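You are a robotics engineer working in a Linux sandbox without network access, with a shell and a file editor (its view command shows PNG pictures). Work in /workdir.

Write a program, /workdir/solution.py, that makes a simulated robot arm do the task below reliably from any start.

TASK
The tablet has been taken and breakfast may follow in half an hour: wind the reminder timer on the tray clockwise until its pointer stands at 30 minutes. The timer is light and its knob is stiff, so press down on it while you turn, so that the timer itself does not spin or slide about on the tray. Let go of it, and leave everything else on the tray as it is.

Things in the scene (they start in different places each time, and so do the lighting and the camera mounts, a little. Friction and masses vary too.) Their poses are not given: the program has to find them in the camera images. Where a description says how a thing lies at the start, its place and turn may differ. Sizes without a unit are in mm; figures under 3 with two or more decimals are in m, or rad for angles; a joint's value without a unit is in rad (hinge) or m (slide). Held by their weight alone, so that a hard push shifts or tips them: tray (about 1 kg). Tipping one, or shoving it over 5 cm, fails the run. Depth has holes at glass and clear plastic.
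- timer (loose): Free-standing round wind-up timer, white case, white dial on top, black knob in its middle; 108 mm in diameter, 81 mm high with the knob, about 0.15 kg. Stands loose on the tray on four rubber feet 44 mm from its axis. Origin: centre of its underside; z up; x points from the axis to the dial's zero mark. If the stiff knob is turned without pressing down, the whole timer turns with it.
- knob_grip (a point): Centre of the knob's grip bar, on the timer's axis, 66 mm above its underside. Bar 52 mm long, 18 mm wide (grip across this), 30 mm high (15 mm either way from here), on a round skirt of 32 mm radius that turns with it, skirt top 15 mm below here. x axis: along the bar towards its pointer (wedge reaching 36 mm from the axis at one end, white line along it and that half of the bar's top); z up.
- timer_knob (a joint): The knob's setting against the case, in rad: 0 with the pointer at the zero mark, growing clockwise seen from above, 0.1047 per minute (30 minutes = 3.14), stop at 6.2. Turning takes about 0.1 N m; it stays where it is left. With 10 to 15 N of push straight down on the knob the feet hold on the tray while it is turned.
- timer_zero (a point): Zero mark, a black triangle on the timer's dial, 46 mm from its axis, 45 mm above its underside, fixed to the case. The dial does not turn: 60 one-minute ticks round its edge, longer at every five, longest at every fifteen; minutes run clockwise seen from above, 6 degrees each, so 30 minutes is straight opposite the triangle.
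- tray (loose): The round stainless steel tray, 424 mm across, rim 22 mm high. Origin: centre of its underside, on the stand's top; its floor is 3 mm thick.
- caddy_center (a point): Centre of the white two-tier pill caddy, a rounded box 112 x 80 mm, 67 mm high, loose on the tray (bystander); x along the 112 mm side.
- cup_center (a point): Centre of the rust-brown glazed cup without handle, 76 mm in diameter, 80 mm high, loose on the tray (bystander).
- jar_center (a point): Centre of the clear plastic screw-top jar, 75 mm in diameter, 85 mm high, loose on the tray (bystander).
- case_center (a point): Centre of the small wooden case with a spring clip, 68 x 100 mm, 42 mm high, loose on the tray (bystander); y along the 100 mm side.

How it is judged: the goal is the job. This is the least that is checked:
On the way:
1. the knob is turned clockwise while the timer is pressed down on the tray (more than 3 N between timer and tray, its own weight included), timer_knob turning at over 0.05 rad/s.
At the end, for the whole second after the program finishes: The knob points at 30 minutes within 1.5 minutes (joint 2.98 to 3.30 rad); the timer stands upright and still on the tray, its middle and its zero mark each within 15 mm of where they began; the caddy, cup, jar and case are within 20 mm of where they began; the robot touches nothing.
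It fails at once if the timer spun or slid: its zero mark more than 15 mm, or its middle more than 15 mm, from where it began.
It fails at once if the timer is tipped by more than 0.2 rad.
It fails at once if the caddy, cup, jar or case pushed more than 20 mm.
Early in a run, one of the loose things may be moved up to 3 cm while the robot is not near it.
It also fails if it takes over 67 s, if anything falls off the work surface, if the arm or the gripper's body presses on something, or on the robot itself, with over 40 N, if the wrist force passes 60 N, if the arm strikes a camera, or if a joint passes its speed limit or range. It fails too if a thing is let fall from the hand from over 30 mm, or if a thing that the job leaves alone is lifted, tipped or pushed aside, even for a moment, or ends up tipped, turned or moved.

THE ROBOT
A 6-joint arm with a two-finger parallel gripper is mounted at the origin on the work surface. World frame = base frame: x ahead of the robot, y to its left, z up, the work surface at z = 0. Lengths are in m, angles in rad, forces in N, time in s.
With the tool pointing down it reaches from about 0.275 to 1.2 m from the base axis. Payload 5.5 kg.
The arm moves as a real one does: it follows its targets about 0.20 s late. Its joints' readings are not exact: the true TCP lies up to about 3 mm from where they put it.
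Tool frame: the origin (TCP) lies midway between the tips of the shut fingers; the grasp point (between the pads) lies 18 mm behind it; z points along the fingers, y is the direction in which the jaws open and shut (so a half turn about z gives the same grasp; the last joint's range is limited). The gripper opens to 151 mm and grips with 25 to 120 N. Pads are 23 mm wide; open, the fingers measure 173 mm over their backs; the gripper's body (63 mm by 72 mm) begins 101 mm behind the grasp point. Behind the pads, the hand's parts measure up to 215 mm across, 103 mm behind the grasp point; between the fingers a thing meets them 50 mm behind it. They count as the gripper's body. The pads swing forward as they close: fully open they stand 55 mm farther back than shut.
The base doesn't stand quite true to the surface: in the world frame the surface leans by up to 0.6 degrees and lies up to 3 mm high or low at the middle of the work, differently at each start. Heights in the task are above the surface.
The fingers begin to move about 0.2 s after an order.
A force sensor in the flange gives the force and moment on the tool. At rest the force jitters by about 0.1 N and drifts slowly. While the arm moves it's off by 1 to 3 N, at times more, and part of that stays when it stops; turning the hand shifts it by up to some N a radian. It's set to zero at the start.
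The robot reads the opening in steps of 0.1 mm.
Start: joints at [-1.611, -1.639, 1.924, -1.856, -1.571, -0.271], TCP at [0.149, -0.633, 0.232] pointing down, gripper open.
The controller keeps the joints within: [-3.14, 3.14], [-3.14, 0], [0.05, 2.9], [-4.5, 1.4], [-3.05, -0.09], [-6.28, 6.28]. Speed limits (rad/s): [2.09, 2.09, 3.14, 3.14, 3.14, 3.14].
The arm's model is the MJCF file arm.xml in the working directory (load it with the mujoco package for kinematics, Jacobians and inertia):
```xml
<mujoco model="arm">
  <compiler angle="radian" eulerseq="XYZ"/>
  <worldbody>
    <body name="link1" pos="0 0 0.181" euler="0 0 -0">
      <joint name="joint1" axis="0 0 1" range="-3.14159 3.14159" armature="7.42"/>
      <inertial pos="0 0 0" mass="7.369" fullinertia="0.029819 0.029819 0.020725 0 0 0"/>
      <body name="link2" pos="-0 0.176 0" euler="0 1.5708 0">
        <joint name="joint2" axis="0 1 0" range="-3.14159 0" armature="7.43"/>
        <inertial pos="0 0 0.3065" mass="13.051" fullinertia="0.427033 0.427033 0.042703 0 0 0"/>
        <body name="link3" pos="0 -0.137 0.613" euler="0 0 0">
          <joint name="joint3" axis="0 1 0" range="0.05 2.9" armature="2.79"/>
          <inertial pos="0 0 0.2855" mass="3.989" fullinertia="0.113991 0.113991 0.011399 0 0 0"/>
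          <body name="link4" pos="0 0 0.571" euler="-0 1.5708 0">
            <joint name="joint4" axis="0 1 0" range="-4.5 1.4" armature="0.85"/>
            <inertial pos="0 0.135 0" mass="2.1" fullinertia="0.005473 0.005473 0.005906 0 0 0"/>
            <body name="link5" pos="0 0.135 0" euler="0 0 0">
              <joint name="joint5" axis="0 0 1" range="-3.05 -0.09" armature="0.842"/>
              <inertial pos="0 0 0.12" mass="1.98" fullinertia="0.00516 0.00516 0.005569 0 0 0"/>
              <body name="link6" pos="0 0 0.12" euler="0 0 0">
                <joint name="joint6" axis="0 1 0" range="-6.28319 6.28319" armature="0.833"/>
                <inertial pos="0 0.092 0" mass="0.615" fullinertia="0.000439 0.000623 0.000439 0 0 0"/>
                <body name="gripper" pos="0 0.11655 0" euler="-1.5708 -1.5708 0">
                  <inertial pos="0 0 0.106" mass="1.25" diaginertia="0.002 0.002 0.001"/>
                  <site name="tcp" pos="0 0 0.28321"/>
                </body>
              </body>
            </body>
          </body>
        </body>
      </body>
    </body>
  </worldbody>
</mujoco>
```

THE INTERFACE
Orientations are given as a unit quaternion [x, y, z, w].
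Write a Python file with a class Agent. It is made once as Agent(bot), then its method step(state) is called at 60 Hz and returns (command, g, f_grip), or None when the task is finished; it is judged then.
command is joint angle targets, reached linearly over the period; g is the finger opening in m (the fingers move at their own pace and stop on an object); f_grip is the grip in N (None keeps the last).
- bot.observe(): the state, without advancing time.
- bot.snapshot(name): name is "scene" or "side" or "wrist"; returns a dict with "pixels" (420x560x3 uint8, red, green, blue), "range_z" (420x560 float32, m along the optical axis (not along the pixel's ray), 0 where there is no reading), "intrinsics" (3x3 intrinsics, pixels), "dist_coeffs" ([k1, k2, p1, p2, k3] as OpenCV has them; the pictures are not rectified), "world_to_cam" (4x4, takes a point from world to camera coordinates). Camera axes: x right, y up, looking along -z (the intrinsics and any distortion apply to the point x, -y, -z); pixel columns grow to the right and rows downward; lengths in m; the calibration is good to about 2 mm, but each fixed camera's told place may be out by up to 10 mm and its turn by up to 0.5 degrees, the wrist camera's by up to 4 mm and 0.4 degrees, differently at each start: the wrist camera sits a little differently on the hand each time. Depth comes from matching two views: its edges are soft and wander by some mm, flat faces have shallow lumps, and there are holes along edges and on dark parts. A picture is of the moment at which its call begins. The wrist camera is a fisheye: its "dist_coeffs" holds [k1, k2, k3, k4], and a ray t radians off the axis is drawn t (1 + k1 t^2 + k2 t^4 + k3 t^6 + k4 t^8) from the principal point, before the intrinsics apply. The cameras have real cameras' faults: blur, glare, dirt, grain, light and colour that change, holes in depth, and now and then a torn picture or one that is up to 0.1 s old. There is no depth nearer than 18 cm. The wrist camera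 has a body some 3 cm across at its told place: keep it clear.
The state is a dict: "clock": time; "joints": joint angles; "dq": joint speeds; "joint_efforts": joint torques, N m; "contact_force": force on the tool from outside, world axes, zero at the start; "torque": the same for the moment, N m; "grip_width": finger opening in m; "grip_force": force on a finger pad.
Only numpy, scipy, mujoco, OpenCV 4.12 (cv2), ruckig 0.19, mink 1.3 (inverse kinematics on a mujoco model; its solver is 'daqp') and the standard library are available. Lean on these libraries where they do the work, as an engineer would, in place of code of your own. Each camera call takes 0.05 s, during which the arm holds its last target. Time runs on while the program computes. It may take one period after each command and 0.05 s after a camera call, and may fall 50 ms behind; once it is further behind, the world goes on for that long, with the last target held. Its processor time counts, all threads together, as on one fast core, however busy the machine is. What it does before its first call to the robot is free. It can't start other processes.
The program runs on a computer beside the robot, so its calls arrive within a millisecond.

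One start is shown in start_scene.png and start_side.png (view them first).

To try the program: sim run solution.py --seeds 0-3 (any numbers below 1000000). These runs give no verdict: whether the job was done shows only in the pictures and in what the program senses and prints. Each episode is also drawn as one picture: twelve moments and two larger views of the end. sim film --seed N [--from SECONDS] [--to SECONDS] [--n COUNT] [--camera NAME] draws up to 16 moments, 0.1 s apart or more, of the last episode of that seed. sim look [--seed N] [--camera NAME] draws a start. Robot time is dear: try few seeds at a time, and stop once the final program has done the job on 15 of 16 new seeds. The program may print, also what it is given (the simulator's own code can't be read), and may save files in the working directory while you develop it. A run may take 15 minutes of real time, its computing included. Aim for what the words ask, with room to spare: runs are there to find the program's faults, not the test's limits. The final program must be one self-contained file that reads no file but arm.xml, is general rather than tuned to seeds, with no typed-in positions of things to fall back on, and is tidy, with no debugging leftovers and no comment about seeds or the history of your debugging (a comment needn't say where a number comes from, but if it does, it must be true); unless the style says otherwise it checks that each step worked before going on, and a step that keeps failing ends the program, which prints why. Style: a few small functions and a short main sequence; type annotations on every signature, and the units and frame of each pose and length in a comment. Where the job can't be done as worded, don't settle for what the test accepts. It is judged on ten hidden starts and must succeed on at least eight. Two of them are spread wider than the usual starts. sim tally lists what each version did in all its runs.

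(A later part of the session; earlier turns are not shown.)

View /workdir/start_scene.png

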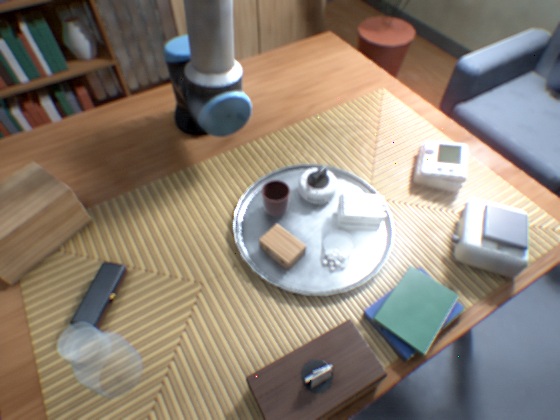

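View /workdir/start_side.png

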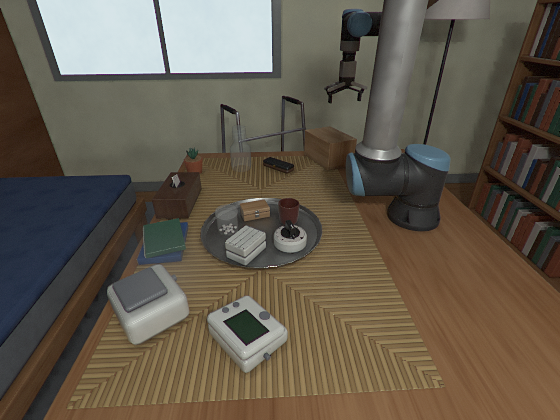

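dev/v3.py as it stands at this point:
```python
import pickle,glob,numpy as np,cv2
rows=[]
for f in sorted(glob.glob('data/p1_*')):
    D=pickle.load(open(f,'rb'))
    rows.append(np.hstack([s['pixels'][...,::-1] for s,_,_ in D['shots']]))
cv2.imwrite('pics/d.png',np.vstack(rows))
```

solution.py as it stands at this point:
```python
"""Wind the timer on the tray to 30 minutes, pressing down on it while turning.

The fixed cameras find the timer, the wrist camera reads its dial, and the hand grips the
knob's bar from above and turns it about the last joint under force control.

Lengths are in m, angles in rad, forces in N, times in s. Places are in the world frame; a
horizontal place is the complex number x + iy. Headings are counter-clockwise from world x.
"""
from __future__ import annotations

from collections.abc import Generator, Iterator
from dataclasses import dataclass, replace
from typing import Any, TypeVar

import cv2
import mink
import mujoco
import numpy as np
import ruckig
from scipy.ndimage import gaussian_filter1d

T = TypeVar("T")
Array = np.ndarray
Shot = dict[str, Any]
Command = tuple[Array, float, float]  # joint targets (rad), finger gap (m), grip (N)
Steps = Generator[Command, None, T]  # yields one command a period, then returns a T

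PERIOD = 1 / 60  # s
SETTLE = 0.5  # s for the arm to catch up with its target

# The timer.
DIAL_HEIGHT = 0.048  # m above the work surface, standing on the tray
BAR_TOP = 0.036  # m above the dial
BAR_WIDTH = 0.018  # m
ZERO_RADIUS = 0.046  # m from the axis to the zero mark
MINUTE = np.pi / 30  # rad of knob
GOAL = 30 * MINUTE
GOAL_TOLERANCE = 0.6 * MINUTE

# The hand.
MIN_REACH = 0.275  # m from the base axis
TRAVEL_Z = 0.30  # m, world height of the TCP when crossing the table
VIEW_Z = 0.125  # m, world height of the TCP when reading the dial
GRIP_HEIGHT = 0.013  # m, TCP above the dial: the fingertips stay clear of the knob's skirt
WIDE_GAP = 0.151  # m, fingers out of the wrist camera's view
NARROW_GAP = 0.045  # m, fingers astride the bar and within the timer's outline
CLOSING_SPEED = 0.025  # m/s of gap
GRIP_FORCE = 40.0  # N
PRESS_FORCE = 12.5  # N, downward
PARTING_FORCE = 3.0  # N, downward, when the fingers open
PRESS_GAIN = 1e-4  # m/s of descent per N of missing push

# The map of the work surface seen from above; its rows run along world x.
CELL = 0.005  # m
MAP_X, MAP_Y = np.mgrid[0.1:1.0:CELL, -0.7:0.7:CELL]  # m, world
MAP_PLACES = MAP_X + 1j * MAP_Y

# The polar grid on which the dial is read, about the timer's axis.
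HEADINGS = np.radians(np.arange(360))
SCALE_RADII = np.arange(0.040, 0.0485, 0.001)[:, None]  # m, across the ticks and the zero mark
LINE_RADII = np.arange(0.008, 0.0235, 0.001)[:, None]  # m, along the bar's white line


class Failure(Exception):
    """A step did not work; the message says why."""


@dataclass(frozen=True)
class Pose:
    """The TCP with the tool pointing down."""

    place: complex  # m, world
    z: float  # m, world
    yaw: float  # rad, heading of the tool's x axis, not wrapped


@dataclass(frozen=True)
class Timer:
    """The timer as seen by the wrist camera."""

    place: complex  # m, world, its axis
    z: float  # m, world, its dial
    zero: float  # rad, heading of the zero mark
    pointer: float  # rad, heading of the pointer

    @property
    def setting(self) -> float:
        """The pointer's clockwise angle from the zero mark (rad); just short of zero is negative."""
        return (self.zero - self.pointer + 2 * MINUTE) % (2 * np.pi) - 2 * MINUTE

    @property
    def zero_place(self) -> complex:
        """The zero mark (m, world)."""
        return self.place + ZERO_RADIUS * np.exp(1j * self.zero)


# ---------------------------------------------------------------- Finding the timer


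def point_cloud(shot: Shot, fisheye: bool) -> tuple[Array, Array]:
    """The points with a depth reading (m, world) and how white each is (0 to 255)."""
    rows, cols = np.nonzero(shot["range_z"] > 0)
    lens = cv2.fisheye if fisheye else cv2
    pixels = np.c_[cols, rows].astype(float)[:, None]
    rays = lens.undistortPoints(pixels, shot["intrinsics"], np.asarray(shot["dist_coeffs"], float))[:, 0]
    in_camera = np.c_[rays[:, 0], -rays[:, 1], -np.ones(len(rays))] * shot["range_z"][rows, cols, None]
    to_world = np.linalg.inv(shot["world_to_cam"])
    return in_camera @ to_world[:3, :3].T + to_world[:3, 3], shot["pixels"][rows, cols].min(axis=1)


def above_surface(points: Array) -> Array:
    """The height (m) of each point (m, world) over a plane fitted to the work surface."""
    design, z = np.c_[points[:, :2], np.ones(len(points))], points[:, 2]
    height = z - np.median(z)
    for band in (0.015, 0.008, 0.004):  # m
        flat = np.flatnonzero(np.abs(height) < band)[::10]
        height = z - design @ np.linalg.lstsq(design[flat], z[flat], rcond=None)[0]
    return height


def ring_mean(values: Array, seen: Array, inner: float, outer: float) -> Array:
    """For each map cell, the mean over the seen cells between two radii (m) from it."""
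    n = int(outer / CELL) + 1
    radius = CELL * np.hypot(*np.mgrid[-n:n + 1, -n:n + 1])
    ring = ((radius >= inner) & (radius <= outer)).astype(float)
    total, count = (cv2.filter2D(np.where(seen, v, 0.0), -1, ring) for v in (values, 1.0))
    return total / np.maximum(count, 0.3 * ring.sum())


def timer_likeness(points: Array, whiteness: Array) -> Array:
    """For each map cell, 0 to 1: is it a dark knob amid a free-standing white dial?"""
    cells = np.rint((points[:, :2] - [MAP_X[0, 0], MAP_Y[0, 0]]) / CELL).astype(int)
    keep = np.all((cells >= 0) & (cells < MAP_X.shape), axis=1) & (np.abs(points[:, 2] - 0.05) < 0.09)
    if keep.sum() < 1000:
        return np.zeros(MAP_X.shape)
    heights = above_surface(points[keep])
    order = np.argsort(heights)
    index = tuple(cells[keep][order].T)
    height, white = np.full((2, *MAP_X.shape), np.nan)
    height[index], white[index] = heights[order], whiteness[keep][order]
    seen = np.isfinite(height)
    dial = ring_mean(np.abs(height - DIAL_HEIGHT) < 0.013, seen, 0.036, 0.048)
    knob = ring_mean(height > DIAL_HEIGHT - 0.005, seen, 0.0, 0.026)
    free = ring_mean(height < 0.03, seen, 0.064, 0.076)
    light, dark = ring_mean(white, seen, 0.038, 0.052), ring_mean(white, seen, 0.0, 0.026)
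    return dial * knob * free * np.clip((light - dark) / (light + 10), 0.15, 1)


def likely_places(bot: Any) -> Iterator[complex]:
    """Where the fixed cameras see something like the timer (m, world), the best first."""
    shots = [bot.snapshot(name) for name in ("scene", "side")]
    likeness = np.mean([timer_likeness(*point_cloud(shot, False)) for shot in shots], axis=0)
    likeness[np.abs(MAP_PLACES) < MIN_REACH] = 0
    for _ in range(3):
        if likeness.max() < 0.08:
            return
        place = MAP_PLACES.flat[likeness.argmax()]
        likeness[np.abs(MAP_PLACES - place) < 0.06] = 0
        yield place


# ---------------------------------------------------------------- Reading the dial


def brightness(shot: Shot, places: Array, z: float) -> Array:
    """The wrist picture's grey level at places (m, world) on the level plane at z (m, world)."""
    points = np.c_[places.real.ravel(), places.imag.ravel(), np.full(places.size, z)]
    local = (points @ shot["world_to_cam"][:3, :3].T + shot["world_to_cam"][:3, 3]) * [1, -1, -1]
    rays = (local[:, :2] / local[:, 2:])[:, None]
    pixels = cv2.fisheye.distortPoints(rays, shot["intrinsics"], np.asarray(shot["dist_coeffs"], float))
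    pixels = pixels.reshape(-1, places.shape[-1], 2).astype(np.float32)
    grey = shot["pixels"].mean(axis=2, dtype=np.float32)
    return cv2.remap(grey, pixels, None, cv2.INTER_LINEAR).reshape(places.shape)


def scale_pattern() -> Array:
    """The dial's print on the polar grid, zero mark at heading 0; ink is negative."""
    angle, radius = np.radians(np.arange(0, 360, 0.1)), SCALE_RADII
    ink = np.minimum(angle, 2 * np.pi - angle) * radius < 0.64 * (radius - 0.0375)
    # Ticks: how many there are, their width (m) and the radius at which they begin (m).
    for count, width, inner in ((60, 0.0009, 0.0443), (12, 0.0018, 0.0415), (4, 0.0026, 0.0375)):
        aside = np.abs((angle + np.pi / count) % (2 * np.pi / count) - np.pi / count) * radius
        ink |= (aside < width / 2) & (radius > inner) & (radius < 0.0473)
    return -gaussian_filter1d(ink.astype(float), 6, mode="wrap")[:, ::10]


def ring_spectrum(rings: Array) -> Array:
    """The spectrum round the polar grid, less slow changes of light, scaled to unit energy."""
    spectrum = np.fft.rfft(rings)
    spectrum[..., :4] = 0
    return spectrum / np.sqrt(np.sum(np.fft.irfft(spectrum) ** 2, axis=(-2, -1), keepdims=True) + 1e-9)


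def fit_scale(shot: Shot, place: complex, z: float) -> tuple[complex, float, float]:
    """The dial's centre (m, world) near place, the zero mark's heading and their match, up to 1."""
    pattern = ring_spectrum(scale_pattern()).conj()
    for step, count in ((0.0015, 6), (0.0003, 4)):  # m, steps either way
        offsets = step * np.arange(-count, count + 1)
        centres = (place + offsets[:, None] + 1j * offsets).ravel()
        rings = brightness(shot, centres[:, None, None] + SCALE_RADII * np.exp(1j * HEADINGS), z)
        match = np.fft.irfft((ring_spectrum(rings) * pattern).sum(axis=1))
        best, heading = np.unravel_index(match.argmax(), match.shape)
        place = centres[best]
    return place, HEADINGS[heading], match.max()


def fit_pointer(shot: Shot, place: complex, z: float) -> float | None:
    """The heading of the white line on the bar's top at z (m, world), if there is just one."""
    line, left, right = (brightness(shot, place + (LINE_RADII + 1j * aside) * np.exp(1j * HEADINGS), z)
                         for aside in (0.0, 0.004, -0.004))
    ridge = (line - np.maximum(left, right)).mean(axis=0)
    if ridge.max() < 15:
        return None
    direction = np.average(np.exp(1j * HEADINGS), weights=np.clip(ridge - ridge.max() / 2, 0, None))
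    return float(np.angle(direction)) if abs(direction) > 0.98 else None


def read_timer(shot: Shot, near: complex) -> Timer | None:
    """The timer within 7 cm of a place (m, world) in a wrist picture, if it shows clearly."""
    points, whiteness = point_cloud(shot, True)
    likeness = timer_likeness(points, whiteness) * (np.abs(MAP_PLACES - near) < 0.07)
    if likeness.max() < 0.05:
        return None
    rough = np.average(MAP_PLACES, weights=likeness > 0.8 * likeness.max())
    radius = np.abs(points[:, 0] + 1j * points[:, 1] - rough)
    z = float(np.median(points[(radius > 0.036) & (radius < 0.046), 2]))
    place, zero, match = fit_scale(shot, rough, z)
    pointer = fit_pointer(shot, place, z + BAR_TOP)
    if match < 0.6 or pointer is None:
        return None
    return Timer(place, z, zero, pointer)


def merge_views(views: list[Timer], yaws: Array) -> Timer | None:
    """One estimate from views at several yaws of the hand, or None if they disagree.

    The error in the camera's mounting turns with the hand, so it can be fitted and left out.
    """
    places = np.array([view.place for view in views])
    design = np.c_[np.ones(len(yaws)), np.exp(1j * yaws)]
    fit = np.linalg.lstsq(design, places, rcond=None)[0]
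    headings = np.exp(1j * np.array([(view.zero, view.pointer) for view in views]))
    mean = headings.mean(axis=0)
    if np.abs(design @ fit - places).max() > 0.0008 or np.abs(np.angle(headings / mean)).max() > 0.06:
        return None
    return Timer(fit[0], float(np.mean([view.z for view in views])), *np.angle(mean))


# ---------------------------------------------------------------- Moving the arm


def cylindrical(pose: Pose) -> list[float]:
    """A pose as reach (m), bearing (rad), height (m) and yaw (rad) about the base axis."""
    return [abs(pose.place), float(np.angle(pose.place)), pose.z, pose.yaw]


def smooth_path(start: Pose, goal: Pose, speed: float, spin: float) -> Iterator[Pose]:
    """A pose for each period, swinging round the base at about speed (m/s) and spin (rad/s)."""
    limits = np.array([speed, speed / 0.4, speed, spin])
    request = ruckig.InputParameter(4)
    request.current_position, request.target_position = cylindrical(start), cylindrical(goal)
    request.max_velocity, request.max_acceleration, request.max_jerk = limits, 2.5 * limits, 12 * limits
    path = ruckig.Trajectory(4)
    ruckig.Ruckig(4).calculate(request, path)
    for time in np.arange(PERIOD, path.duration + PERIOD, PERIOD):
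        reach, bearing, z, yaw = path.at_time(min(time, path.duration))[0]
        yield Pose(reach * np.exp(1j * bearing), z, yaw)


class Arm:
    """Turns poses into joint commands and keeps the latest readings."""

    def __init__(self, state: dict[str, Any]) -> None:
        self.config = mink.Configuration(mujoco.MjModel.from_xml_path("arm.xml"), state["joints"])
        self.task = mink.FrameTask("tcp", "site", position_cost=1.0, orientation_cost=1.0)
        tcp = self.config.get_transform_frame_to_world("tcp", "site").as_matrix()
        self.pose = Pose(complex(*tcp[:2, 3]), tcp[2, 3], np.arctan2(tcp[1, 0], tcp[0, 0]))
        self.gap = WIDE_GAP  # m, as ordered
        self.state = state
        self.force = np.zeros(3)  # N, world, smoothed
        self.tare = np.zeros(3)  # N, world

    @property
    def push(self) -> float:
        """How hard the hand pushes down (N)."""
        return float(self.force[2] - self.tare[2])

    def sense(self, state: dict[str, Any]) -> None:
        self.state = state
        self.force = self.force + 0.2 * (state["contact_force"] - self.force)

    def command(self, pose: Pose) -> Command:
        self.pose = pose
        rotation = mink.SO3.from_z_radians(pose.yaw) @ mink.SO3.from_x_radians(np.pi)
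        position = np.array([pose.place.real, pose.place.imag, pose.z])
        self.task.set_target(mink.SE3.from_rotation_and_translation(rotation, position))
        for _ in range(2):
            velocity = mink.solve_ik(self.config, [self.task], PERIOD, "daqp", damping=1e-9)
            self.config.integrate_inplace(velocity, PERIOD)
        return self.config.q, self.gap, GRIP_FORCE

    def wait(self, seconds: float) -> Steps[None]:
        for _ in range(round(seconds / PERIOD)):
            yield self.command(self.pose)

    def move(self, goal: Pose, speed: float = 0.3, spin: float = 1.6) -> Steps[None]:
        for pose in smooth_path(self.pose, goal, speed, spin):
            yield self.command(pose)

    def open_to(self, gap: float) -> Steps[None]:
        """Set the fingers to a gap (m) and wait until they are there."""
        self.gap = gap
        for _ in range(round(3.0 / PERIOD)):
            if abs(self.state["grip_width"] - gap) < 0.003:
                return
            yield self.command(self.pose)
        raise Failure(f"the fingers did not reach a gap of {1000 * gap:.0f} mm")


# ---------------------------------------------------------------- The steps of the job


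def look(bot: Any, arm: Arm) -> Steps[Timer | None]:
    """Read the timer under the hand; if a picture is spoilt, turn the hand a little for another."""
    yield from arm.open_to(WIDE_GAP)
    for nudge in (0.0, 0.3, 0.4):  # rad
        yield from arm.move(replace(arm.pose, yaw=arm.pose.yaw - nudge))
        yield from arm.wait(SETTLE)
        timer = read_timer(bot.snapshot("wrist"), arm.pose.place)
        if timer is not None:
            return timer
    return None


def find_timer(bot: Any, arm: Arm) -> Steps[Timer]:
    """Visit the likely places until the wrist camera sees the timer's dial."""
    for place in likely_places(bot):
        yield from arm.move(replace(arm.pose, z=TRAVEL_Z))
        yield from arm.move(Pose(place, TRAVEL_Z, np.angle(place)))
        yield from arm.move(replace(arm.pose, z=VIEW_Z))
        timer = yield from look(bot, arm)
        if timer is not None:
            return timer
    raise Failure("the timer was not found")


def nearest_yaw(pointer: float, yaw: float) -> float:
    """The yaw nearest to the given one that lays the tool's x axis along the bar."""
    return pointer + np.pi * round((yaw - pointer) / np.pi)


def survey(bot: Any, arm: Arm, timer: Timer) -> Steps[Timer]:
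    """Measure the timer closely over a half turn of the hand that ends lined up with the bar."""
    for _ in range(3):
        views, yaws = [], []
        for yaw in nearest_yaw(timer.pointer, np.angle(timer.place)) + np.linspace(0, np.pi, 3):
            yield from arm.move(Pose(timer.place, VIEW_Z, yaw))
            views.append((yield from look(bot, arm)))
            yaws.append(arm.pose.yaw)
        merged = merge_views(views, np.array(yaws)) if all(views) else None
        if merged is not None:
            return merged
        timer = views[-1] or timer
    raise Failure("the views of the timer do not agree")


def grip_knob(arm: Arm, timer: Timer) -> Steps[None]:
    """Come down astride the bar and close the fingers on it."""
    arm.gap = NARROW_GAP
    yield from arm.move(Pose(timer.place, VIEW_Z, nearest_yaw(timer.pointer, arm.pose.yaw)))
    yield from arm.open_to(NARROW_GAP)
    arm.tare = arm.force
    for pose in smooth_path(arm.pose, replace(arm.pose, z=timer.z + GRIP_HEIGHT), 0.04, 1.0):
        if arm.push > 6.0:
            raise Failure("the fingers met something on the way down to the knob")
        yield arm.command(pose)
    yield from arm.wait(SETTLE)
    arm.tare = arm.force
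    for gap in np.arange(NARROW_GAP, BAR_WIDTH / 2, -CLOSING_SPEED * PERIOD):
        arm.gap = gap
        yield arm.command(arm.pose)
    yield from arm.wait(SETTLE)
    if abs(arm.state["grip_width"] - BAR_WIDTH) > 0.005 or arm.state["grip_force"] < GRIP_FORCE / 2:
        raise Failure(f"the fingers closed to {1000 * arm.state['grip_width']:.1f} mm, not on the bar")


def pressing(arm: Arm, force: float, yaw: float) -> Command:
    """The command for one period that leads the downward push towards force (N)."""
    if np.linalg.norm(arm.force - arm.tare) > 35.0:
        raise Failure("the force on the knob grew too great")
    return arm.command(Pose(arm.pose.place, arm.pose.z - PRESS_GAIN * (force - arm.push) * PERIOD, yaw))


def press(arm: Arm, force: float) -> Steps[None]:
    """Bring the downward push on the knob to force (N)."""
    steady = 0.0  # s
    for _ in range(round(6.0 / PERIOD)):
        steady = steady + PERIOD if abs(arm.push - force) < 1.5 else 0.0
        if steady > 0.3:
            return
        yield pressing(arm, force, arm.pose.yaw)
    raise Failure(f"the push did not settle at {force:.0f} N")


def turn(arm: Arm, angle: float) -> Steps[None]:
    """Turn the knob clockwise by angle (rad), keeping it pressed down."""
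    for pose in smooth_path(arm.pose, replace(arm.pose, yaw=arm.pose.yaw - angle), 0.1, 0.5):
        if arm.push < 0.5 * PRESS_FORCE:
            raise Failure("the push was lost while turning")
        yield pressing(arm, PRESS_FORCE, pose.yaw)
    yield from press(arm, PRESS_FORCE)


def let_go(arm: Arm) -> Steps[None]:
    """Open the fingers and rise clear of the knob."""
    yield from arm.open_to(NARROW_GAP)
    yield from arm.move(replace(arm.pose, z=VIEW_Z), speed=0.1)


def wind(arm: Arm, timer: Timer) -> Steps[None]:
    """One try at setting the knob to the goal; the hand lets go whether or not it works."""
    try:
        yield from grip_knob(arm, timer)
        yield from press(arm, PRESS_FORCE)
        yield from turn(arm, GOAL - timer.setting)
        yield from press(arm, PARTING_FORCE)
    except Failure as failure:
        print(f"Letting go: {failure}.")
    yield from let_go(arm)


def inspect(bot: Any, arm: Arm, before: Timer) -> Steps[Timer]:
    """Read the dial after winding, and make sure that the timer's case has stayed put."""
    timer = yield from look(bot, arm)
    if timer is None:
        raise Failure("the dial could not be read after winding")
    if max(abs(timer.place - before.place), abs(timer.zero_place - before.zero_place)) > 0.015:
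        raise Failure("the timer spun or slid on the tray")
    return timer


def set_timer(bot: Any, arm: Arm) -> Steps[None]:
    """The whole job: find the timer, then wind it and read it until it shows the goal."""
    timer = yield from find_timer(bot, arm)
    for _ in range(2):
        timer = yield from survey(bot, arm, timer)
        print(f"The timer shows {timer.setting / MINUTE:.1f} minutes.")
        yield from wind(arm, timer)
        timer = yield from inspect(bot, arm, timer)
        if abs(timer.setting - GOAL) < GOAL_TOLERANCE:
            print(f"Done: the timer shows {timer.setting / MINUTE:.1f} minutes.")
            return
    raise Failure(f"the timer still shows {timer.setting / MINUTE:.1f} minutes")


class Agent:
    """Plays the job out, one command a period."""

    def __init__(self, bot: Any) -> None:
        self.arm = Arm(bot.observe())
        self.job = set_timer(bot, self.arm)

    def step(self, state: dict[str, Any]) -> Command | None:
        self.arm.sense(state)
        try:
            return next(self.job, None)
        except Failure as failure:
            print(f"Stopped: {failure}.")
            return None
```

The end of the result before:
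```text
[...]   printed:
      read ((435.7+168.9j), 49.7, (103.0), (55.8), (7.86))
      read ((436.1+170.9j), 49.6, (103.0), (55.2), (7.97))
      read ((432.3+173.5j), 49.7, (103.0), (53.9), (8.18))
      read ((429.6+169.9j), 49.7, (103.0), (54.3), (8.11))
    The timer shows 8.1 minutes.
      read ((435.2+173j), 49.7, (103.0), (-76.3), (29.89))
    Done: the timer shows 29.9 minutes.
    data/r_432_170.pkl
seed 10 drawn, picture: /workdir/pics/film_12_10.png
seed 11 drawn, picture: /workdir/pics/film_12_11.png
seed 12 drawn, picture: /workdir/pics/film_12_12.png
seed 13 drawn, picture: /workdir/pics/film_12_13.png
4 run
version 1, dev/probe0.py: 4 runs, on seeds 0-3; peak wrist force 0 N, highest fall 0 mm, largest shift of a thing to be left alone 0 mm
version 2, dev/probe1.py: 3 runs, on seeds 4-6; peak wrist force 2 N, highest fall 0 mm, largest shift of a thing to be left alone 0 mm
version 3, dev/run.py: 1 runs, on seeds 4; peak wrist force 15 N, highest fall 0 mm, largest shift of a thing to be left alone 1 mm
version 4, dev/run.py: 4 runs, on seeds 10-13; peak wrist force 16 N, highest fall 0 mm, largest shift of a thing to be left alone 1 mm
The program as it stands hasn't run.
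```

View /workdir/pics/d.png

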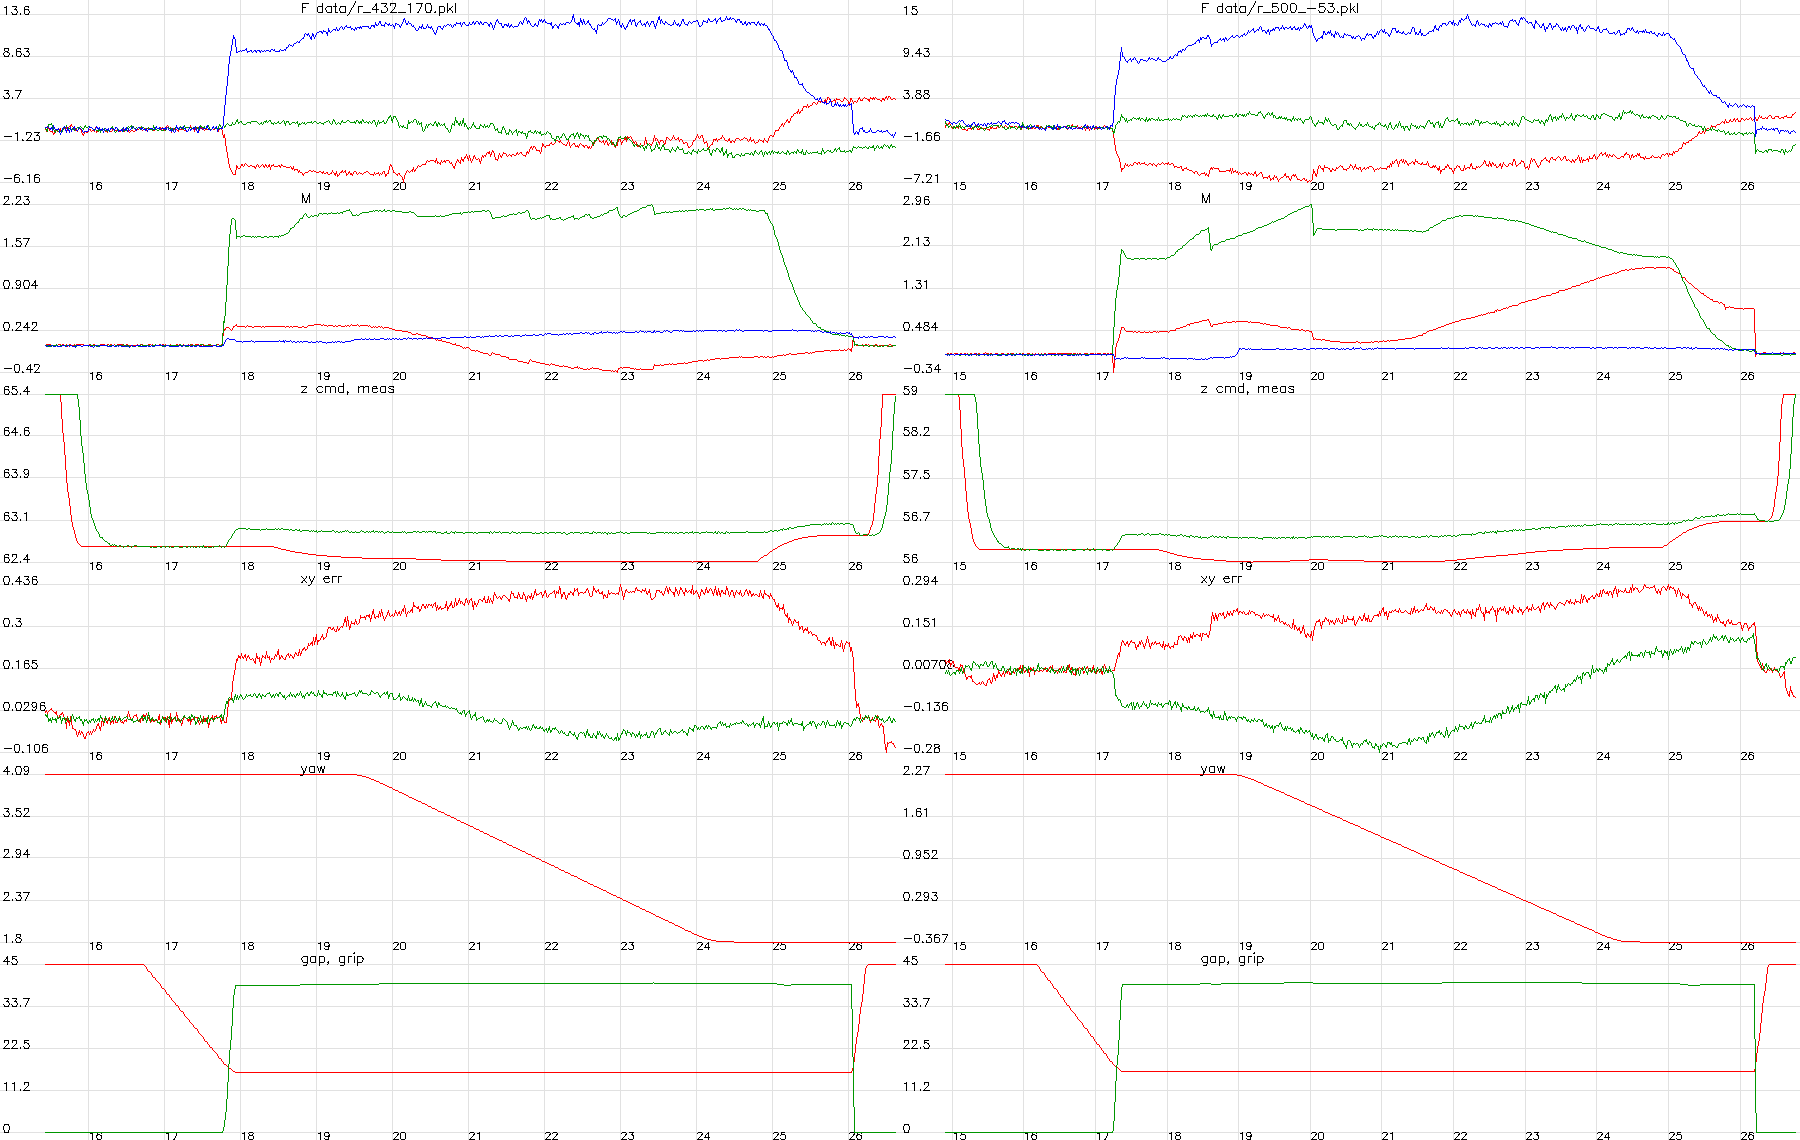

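```bash
cd /workdir; python - <<'E'
import pickle,glob,numpy as np
for f in sorted(glob.glob('data/r_*')):
    D=pickle.load(open(f,'rb')); c=np.array([r[0] for r in D['reads']])
    y=np.array([np.angle(complex(*np.linalg.inv(s['world_to_cam'])[:2,0])) for s,_ in D['shots']])
    B=np.c_[np.ones(len(y)),np.exp(1j*y)]; x=np.linalg.lstsq(B[1:4],c[1:4],rcond=None)[0]
    L=D['log']; yaw=np.array([l[1][3] for l in L]); z=np.array([l[1][2] for l in L]); k=np.r_[False,np.diff(yaw)<-1e-5]&(z<.09)
    p=np.array([l[3] for l in L])[k]
    print(f,'resid mm',np.round(abs(B@x-c)*1e3,2),'push',p.min().round(1),p.max().round(1),'min gap',min(l[0]['grip_width'] for l in L),'q6',np.ptp([l[0]['joints'][5] for l in L]).round(2))
E
awk 'length>110' solution.py; sed -n '285,460p' solution.py
```

View /workdir/pics/film_12_11.png

```text
data/r_432_170.pkl resid mm [0.02 0.04 0.06 0.04 0.6 ] push 11.7 12.9 min gap 0.015873 q6 3.86
data/r_482_-116.pkl resid mm [0.08 0.04 0.06 0.04 0.71] push 12.0 13.3 min gap 0.015651 q6 3.14
data/r_500_-53.pkl resid mm [0.15 0.11 0.15 0.11 0.36] push 11.4 14.3 min gap 0.016095 q6 3.14
data/r_517_47.pkl resid mm [0.06 0.11 0.16 0.11 0.15] push 11.8 12.8 min gap 0.015762 q6 4.32
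data/r_606_-93.pkl resid mm [0.16 0.05 0.06 0.05 0.82] push 11.3 13.3 min gap 0.016095 q6 3.15
        """How hard the hand pushes down (N)."""
        return float(self.force[2] - self.tare[2])

    def sense(self, state: dict[str, Any]) -> None:
        self.state = state
        self.force = self.force + 0.2 * (state["contact_force"] - self.force)

    def command(self, pose: Pose) -> Command:
        self.pose = pose
        rotation = mink.SO3.from_z_radians(pose.yaw) @ mink.SO3.from_x_radians(np.pi)
        position = np.array([pose.place.real, pose.place.imag, pose.z])
        self.task.set_target(mink.SE3.from_rotation_and_translation(rotation, position))
        for _ in range(2):
            velocity = mink.solve_ik(self.config, [self.task], PERIOD, "daqp", damping=1e-9)
            self.config.integrate_inplace(velocity, PERIOD)
        return self.config.q, self.gap, GRIP_FORCE

    def wait(self, seconds: float) -> Steps[None]:
        for _ in range(round(seconds / PERIOD)):
            yield self.command(self.pose)

    def move(self, goal: Pose, speed: float = 0.3, spin: float = 1.6) -> Steps[None]:
        for pose in smooth_path(self.pose, goal, speed, spin):
            yield self.command(pose)

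    def open_to(self, gap: float) -> Steps[None]:
        """Set the fingers to a gap (m) and wait until they are there."""
        self.gap = gap
        for _ in range(round(3.0 / PERIOD)):
            if abs(self.state["grip_width"] - gap) < 0.003:
                return
            yield self.command(self.pose)
        raise Failure(f"the fingers did not reach a gap of {1000 * gap:.0f} mm")


# ---------------------------------------------------------------- The steps of the job


def look(bot: Any, arm: Arm) -> Steps[Timer | None]:
    """Read the timer under the hand; if a picture is spoilt, turn the hand a little for another."""
    yield from arm.open_to(WIDE_GAP)
    for nudge in (0.0, 0.3, 0.4):  # rad
        yield from arm.move(replace(arm.pose, yaw=arm.pose.yaw - nudge))
        yield from arm.wait(SETTLE)
        timer = read_timer(bot.snapshot("wrist"), arm.pose.place)
        if timer is not None:
            return timer
    return None


def find_timer(bot: Any, arm: Arm) -> Steps[Timer]:
    """Visit the likely places until the wrist camera sees the timer's dial."""
    for place in likely_places(bot):
        yield from arm.move(replace(arm.pose, z=TRAVEL_Z))
        yield from arm.move(Pose(place, TRAVEL_Z, np.angle(place)))
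        yield from arm.move(replace(arm.pose, z=VIEW_Z))
        timer = yield from look(bot, arm)
        if timer is not None:
            return timer
    raise Failure("the timer was not found")


def nearest_yaw(pointer: float, yaw: float) -> float:
    """The yaw nearest to the given one that lays the tool's x axis along the bar."""
    return pointer + np.pi * round((yaw - pointer) / np.pi)


def survey(bot: Any, arm: Arm, timer: Timer) -> Steps[Timer]:
    """Measure the timer closely over a half turn of the hand that ends lined up with the bar."""
    for _ in range(3):
        views, yaws = [], []
        for yaw in nearest_yaw(timer.pointer, np.angle(timer.place)) + np.linspace(0, np.pi, 3):
            yield from arm.move(Pose(timer.place, VIEW_Z, yaw))
            views.append((yield from look(bot, arm)))
            yaws.append(arm.pose.yaw)
        merged = merge_views(views, np.array(yaws)) if all(views) else None
        if merged is not None:
            return merged
        timer = views[-1] or timer
    raise Failure("the views of the timer do not agree")


def grip_knob(arm: Arm, timer: Timer) -> Steps[None]:
    """Come down astride the bar and close the fingers on it."""
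    arm.gap = NARROW_GAP
    yield from arm.move(Pose(timer.place, VIEW_Z, nearest_yaw(timer.pointer, arm.pose.yaw)))
    yield from arm.open_to(NARROW_GAP)
    arm.tare = arm.force
    for pose in smooth_path(arm.pose, replace(arm.pose, z=timer.z + GRIP_HEIGHT), 0.04, 1.0):
        if arm.push > 6.0:
            raise Failure("the fingers met something on the way down to the knob")
        yield arm.command(pose)
    yield from arm.wait(SETTLE)
    arm.tare = arm.force
    for gap in np.arange(NARROW_GAP, BAR_WIDTH / 2, -CLOSING_SPEED * PERIOD):
        arm.gap = gap
        yield arm.command(arm.pose)
    yield from arm.wait(SETTLE)
    if abs(arm.state["grip_width"] - BAR_WIDTH) > 0.005 or arm.state["grip_force"] < GRIP_FORCE / 2:
        raise Failure(f"the fingers closed to {1000 * arm.state['grip_width']:.1f} mm, not on the bar")


def pressing(arm: Arm, force: float, yaw: float) -> Command:
    """The command for one period that leads the downward push towards force (N)."""
    if np.linalg.norm(arm.force - arm.tare) > 35.0:
        raise Failure("the force on the knob grew too great")
    return arm.command(Pose(arm.pose.place, arm.pose.z - PRESS_GAIN * (force - arm.push) * PERIOD, yaw))


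def press(arm: Arm, force: float) -> Steps[None]:
    """Bring the downward push on the knob to force (N)."""
    steady = 0.0  # s
    for _ in range(round(6.0 / PERIOD)):
        steady = steady + PERIOD if abs(arm.push - force) < 1.5 else 0.0
        if steady > 0.3:
            return
        yield pressing(arm, force, arm.pose.yaw)
    raise Failure(f"the push did not settle at {force:.0f} N")


def turn(arm: Arm, angle: float) -> Steps[None]:
    """Turn the knob clockwise by angle (rad), keeping it pressed down."""
    for pose in smooth_path(arm.pose, replace(arm.pose, yaw=arm.pose.yaw - angle), 0.1, 0.5):
        if arm.push < 0.5 * PRESS_FORCE:
            raise Failure("the push was lost while turning")
        yield pressing(arm, PRESS_FORCE, pose.yaw)
    yield from press(arm, PRESS_FORCE)


def let_go(arm: Arm) -> Steps[None]:
    """Open the fingers and rise clear of the knob."""
    yield from arm.open_to(NARROW_GAP)
    yield from arm.move(replace(arm.pose, z=VIEW_Z), speed=0.1)


def wind(arm: Arm, timer: Timer) -> Steps[None]:
    """One try at setting the knob to the goal; the hand lets go whether or not it works."""
    try:
        yield from grip_knob(arm, timer)
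        yield from press(arm, PRESS_FORCE)
        yield from turn(arm, GOAL - timer.setting)
        yield from press(arm, PARTING_FORCE)
    except Failure as failure:
        print(f"Letting go: {failure}.")
    yield from let_go(arm)


def inspect(bot: Any, arm: Arm, before: Timer) -> Steps[Timer]:
    """Read the dial after winding, and make sure that the timer's case has stayed put."""
    timer = yield from look(bot, arm)
    if timer is None:
        raise Failure("the dial could not be read after winding")
    if max(abs(timer.place - before.place), abs(timer.zero_place - before.zero_place)) > 0.015:
        raise Failure("the timer spun or slid on the tray")
    return timer


def set_timer(bot: Any, arm: Arm) -> Steps[None]:
    """The whole job: find the timer, then wind it and read it until it shows the goal."""
    timer = yield from find_timer(bot, arm)
    for _ in range(2):
        timer = yield from survey(bot, arm, timer)
        print(f"The timer shows {timer.setting / MINUTE:.1f} minutes.")
        yield from wind(arm, timer)
        timer = yield from inspect(bot, arm, timer)
        if abs(timer.setting - GOAL) < GOAL_TOLERANCE:
            print(f"Done: the timer shows {timer.setting / MINUTE:.1f} minutes.")
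            return
    raise Failure(f"the timer still shows {timer.setting / MINUTE:.1f} minutes")


class Agent:
    """Plays the job out, one command a period."""

    def __init__(self, bot: Any) -> None:
        self.arm = Arm(bot.observe())
```

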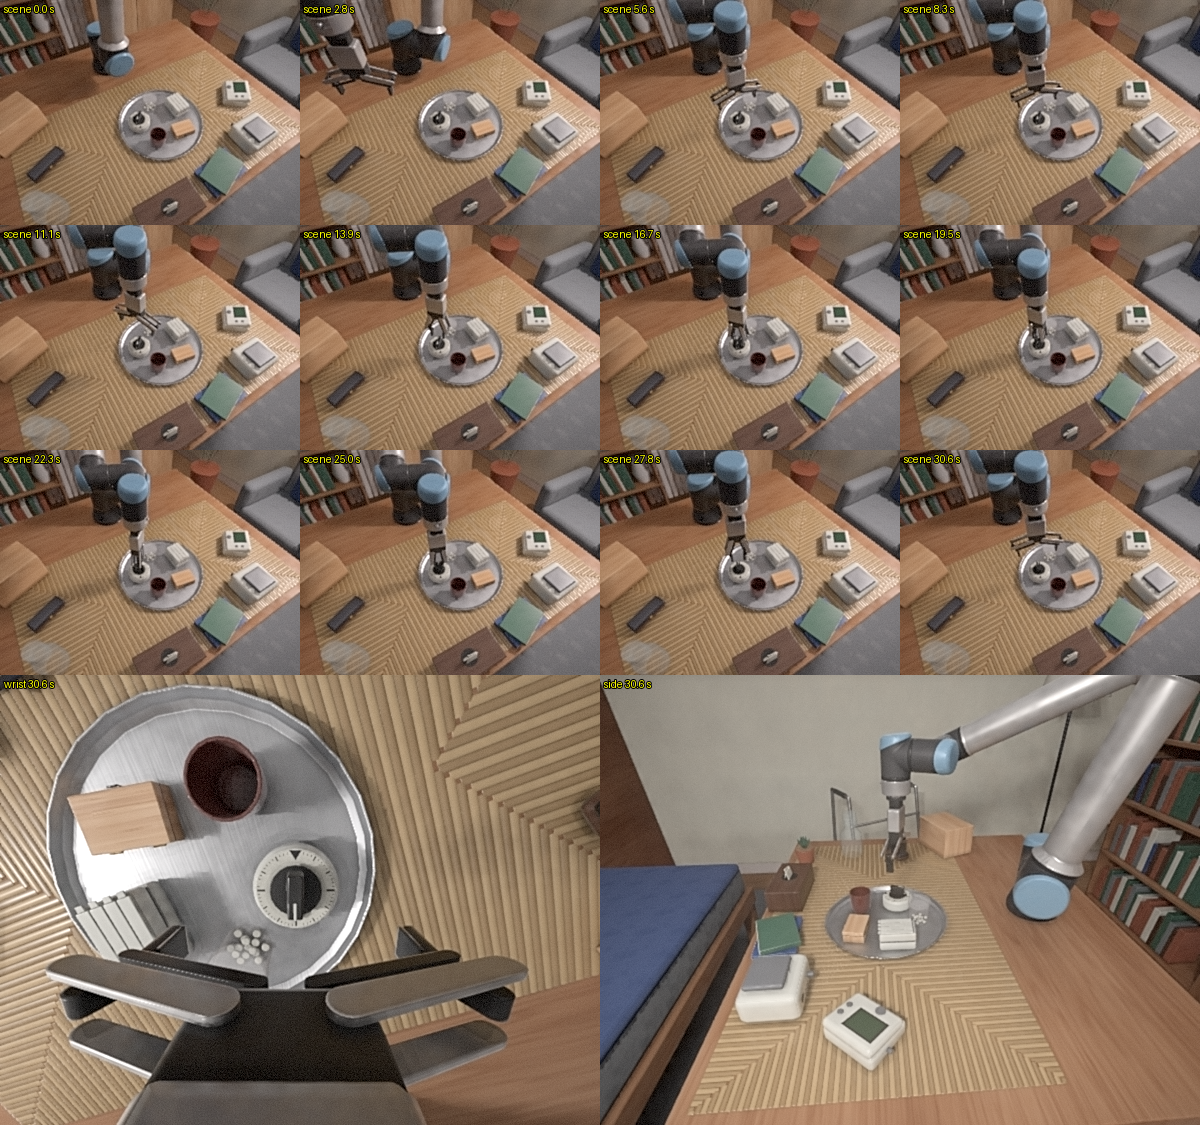

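```bash
cd /workdir; python - <<'E'
s=open('solution.py').read()
def rep(a,b):
    global s
    assert s.count(a)==1,a
    s=s.replace(a,b)
rep('''Command:
        self.pose = pose
''','''Command:
        """The command that sets the TCP's target to a pose close to the last one."""
        self.pose = pose
''')
rep('''spin: float = 1.6) -> Steps[None]:
''','''spin: float = 1.6) -> Steps[None]:
        """Go to a pose at about speed (m/s) and spin (rad/s)."""
''')
rep('''    for pose in smooth_path(arm.pose, replace(arm.pose, z=timer.z + GRIP_HEIGHT), 0.04, 1.0):
        if arm.push > 6.0:
''','''    astride = replace(arm.pose, z=timer.z + GRIP_HEIGHT)
    for pose in smooth_path(arm.pose, astride, speed=0.04, spin=1.0):
        if arm.push > 6.0:  # N
''')
rep("replace(arm.pose, yaw=arm.pose.yaw - angle), 0.1, 0.5):","replace(arm.pose, yaw=arm.pose.yaw - angle), speed=0.1, spin=0.5):")
rep("> 35.0:","> 35.0:  # N")
rep('''    if max(abs(timer.place - before.place), abs(timer.zero_place - before.zero_place)) > 0.015:
''','''    spun = np.angle(np.exp(1j * (timer.zero - before.zero)))
    print(f"The timer's case has turned by {abs(np.degrees(spun)):.0f} degrees.")
    if max(abs(timer.place - before.place), abs(timer.zero_place - before.zero_place)) > MAX_SHIFT:
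''')
rep("GOAL_TOLERANCE = 0.6 * MINUTE\n","GOAL_TOLERANCE = 0.6 * MINUTE\nMAX_SHIFT = 0.015  # m that the axis or the zero mark may move\n")
rep('''free-standing white dial?"""''','''free-standing white dial?

    The points are in the world frame (m); the rings' radii and the heights are in m.
    """''')
rep('''    if np.abs(design @ fit - places).max() > 0.0008 or np.abs(np.angle(headings / mean)).max() > 0.06:
''','''    misfit = np.abs(design @ fit - places).max()  # m
    scatter = np.abs(np.angle(headings / mean)).max()  # rad
    if misfit > 0.0008 or scatter > 0.06:
''')
rep("for aside in (0.0, 0.004, -0.004))","for aside in (0.0, 0.004, -0.004))  # m")
rep("- place) < 0.06] = 0","- place) < 0.06] = 0  # m")
rep("(radius < 0.046), 2]))","(radius < 0.046), 2]))  # m, world, the dial")
open('solution.py','w').write(s)
E
sim run solution.py --seeds 100-103 | grep -v drawn
```

```text
seed 100: ran (30.17 s, 2.02 s of it while the program computed)
  peaks (forces smoothed over 0.04 s; joint_speed as a share of its limit): {'wrist_N': 15.51, 'joint_speed': 0.5}
  printed:
    The timer shows 6.3 minutes.
    The timer's case has turned by 0 degrees.
    Done: the timer shows 30.1 minutes.
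seed 101: ran (31.43 s, 1.87 s of it while the program computed)
  peaks (forces smoothed over 0.04 s; joint_speed as a share of its limit): {'wrist_N': 15.88, 'joint_speed': 0.5}
  printed:
    The timer shows 6.8 minutes.
    The timer's case has turned by 2 degrees.
    Done: the timer shows 29.8 minutes.
seed 102: ran (31.92 s, 2.12 s of it while the program computed)
  peaks (forces smoothed over 0.04 s; joint_speed as a share of its limit): {'wrist_N': 15.05, 'joint_speed': 0.5}
  printed:
    The timer shows 3.9 minutes.
    The timer's case has turned by 0 degrees.
    Done: the timer shows 29.9 minutes.
seed 103: ran (30.61 s, 2.17 s of it while the program computed)
  peaks (forces smoothed over 0.04 s; joint_speed as a share of its limit): {'wrist_N': 14.79, 'joint_speed': 0.5}
  printed:
    The timer shows 4.4 minutes.
    The timer's case has turned by 0 degrees.
    Done: the timer shows 29.8 minutes.
4 run
```

```bash
cd /workdir; sim run solution.py --seeds 104-109 | grep -v drawn
```

```text
seed 104: ran (31.97 s, 3.19 s of it while the program computed)
  peaks (forces smoothed over 0.04 s; joint_speed as a share of its limit): {'wrist_N': 14.86, 'joint_speed': 0.5}
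  printed:
    The timer shows 6.8 minutes.
    The timer's case has turned by 0 degrees.
    Done: the timer shows 30.0 minutes.
seed 105: ran (31.76 s, 2.29 s of it while the program computed)
  peaks (forces smoothed over 0.04 s; joint_speed as a share of its limit): {'wrist_N': 15.31, 'joint_speed': 0.5}
  printed:
    The timer shows 6.1 minutes.
    The timer's case has turned by 1 degrees.
    Done: the timer shows 29.9 minutes.
seed 106: ran (32.07 s, 4.0 s of it while the program computed)
  peaks (forces smoothed over 0.04 s; joint_speed as a share of its limit): {'wrist_N': 14.59, 'joint_speed': 0.5}
  printed:
    The timer shows 8.7 minutes.
    The timer's case has turned by 0 degrees.
    Done: the timer shows 30.0 minutes.
seed 107: ran (30.2 s, 2.67 s of it while the program computed)
  peaks (forces smoothed over 0.04 s; joint_speed as a share of its limit): {'wrist_N': 14.82, 'joint_speed': 0.5}
  printed:
    The timer shows 10.5 minutes.
    The timer's case has turned by 0 degrees.
    Done: the timer shows 29.9 minutes.
seed 108: ran (30.99 s, 2.41 s of it while the program computed)
  peaks (forces smoothed over 0.04 s; joint_speed as a share of its limit): {'wrist_N': 15.03, 'joint_speed': 0.5}
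  printed:
    The timer shows 8.4 minutes.
    The timer's case has turned by 0 degrees.
    Done: the timer shows 30.3 minutes.
seed 109: ran (31.68 s, 2.35 s of it while the program computed)
  peaks (forces smoothed over 0.04 s; joint_speed as a share of its limit): {'wrist_N': 15.29, 'joint_speed': 0.5}
  printed:
    The timer shows 5.4 minutes.
    The timer's case has turned by 0 degrees.
    Done: the timer shows 30.2 minutes.
6 run
```

```bash
cd /workdir; sim run solution.py --seeds 110-115 | grep -v drawn; sim tally; python - <<'E'
import cv2,glob,numpy as np
T=[]
for s in range(100,116):
    im=cv2.imread(glob.glob(f'pics/film_*_{s}.png')[0])
    t=np.vstack([im[675+100:675+330,150:450],im[:225,:300][40:200],im[450:675,900:][40:200]]); t=t.copy(); cv2.putText(t,str(s),(4,18),0,.6,(0,255,255),2); T.append(t)
cv2.imwrite('pics/d.png',np.vstack([np.hstack(T[:8]),np.hstack(T[8:])]))
E
```

View /workdir/pics/d.png

```text
seed 110: ran (31.24 s, 2.64 s of it while the program computed)
  peaks (forces smoothed over 0.04 s; joint_speed as a share of its limit): {'wrist_N': 14.3, 'joint_speed': 0.5}
  printed:
    The timer shows 9.5 minutes.
    The timer's case has turned by 0 degrees.
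    Done: the timer shows 30.3 minutes.
seed 111: ran (30.69 s, 2.27 s of it while the program computed)
  peaks (forces smoothed over 0.04 s; joint_speed as a share of its limit): {'wrist_N': 14.59, 'joint_speed': 0.5}
  printed:
    The timer shows 5.3 minutes.
    The timer's case has turned by 1 degrees.
    Done: the timer shows 29.7 minutes.
seed 112: ran (31.35 s, 2.2 s of it while the program computed)
  peaks (forces smoothed over 0.04 s; joint_speed as a share of its limit): {'wrist_N': 14.5, 'joint_speed': 0.5}
  printed:
    The timer shows 6.9 minutes.
    The timer's case has turned by 1 degrees.
    Done: the timer shows 30.1 minutes.
seed 113: ran (30.14 s, 2.51 s of it while the program computed)
  peaks (forces smoothed over 0.04 s; joint_speed as a share of its limit): {'wrist_N': 15.63, 'joint_speed': 0.5}
  printed:
    The timer shows 8.4 minutes.
    The timer's case has turned by 0 degrees.
    Done: the timer shows 29.9 minutes.
seed 114: ran (31.22 s, 2.29 s of it while the program computed)
  peaks (forces smoothed over 0.04 s; joint_speed as a share of its limit): {'wrist_N': 14.72, 'joint_speed': 0.5}
  printed:
    The timer shows 7.1 minutes.
    The timer's case has turned by 0 degrees.
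    Done: the timer shows 30.2 minutes.
seed 115: ran (28.99 s, 1.12 s of it while the program computed)
  peaks (forces smoothed over 0.04 s; joint_speed as a share of its limit): {'wrist_N': 14.8, 'joint_speed': 0.5}
  printed:
    The timer shows 7.8 minutes.
    The timer's case has turned by 0 degrees.
    Done: the timer shows 30.1 minutes.
6 run
version 1, dev/probe0.py: 4 runs, on seeds 0-3; peak wrist force 0 N, highest fall 0 mm, largest shift of a thing to be left alone 0 mm
version 2, dev/probe1.py: 3 runs, on seeds 4-6; peak wrist force 2 N, highest fall 0 mm, largest shift of a thing to be left alone 0 mm
version 3, dev/run.py: 1 runs, on seeds 4; peak wrist force 15 N, highest fall 0 mm, largest shift of a thing to be left alone 1 mm
version 4, dev/run.py: 4 runs, on seeds 10-13; peak wrist force 16 N, highest fall 0 mm, largest shift of a thing to be left alone 1 mm
version 5, solution.py as it stands: 16 runs, on seeds 100-115; peak wrist force 16 N, highest fall 0 mm, largest shift of a thing to be left alone 1 mm
```

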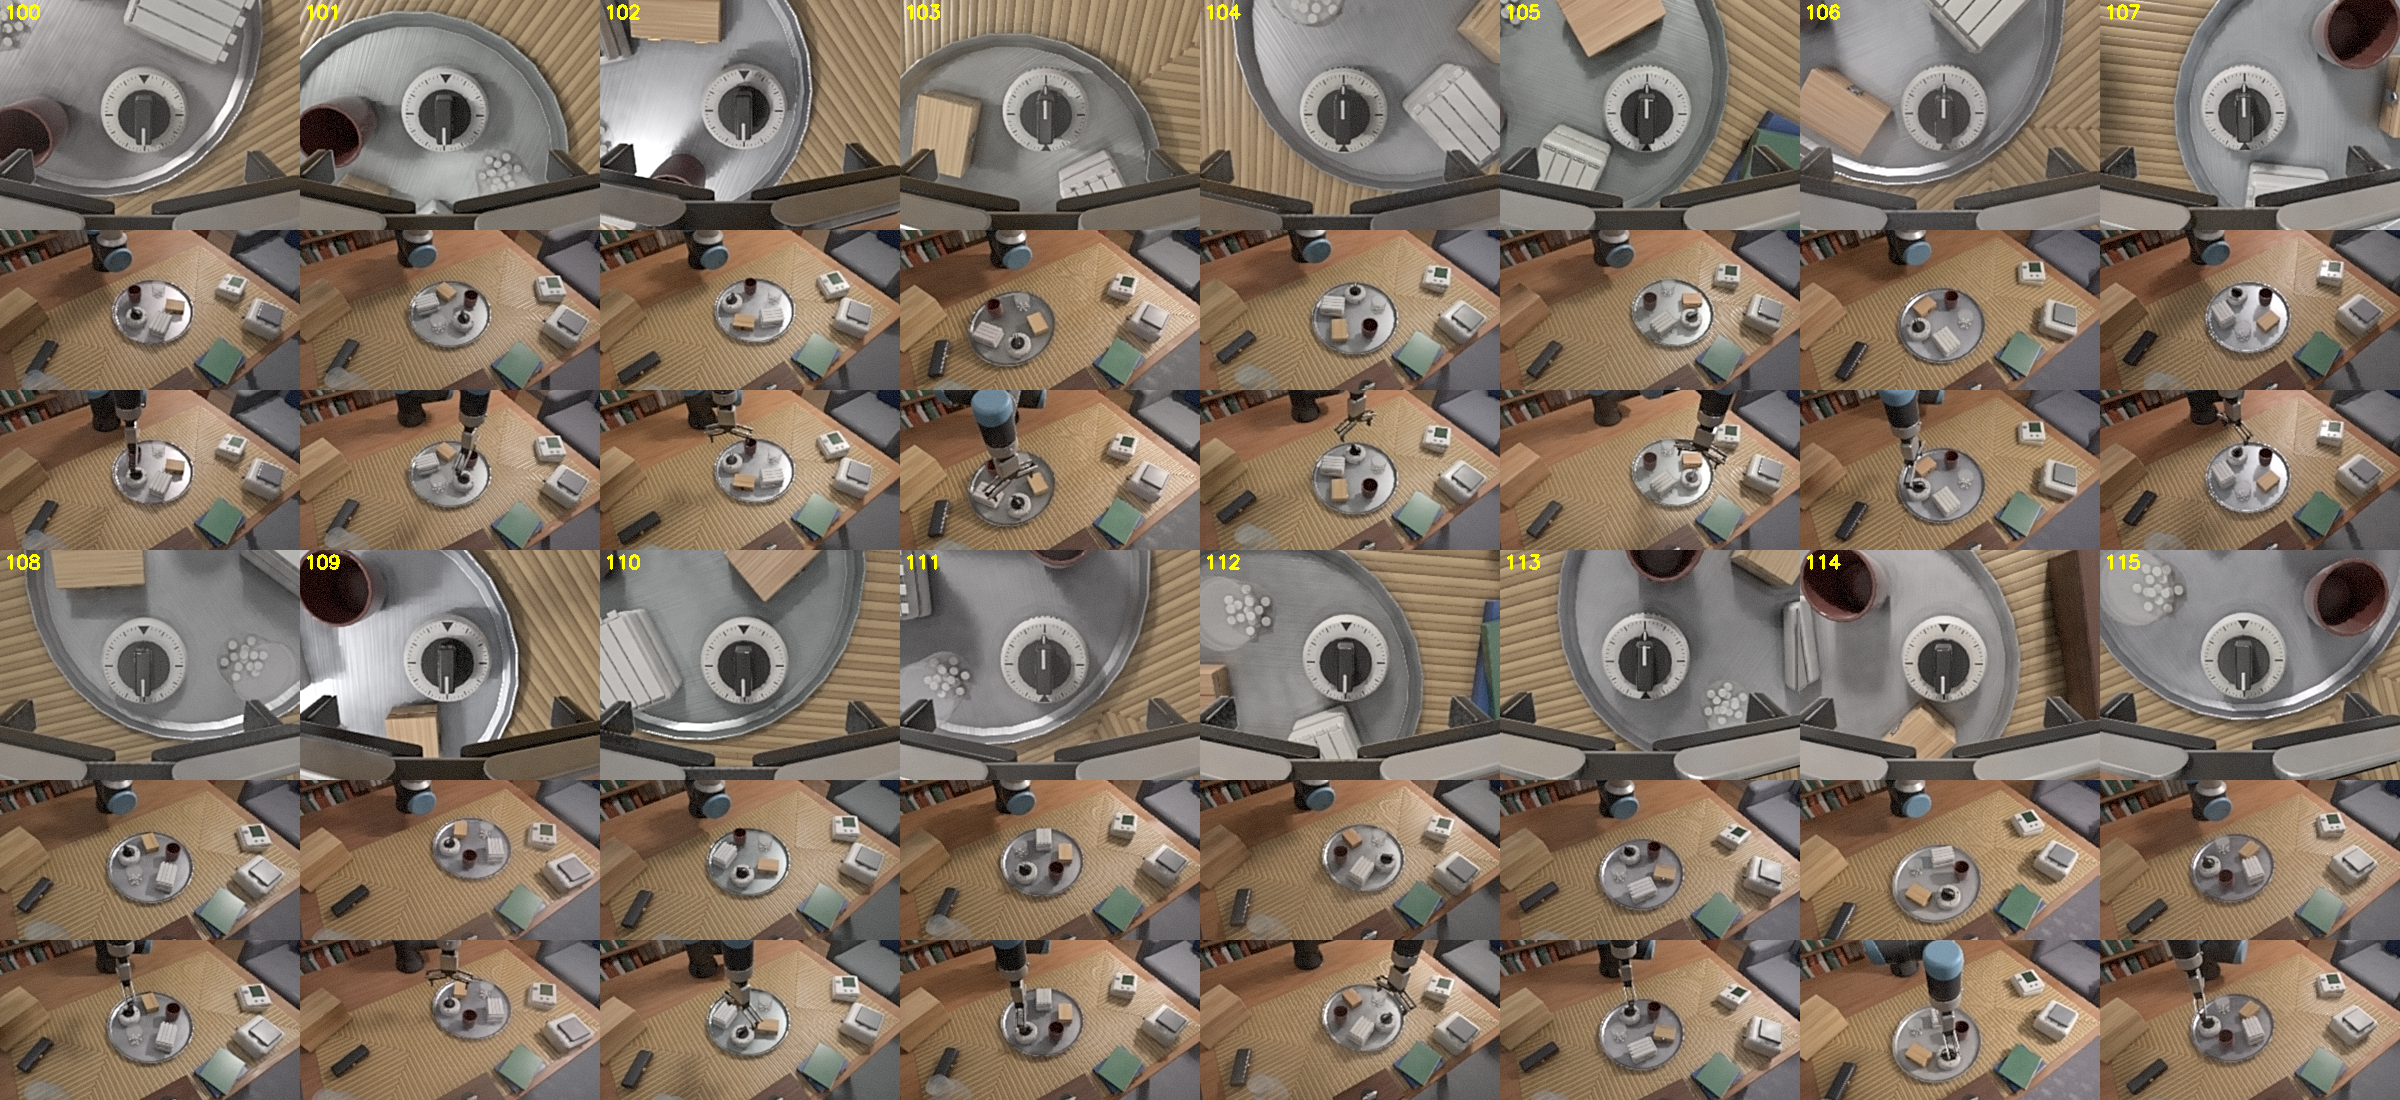

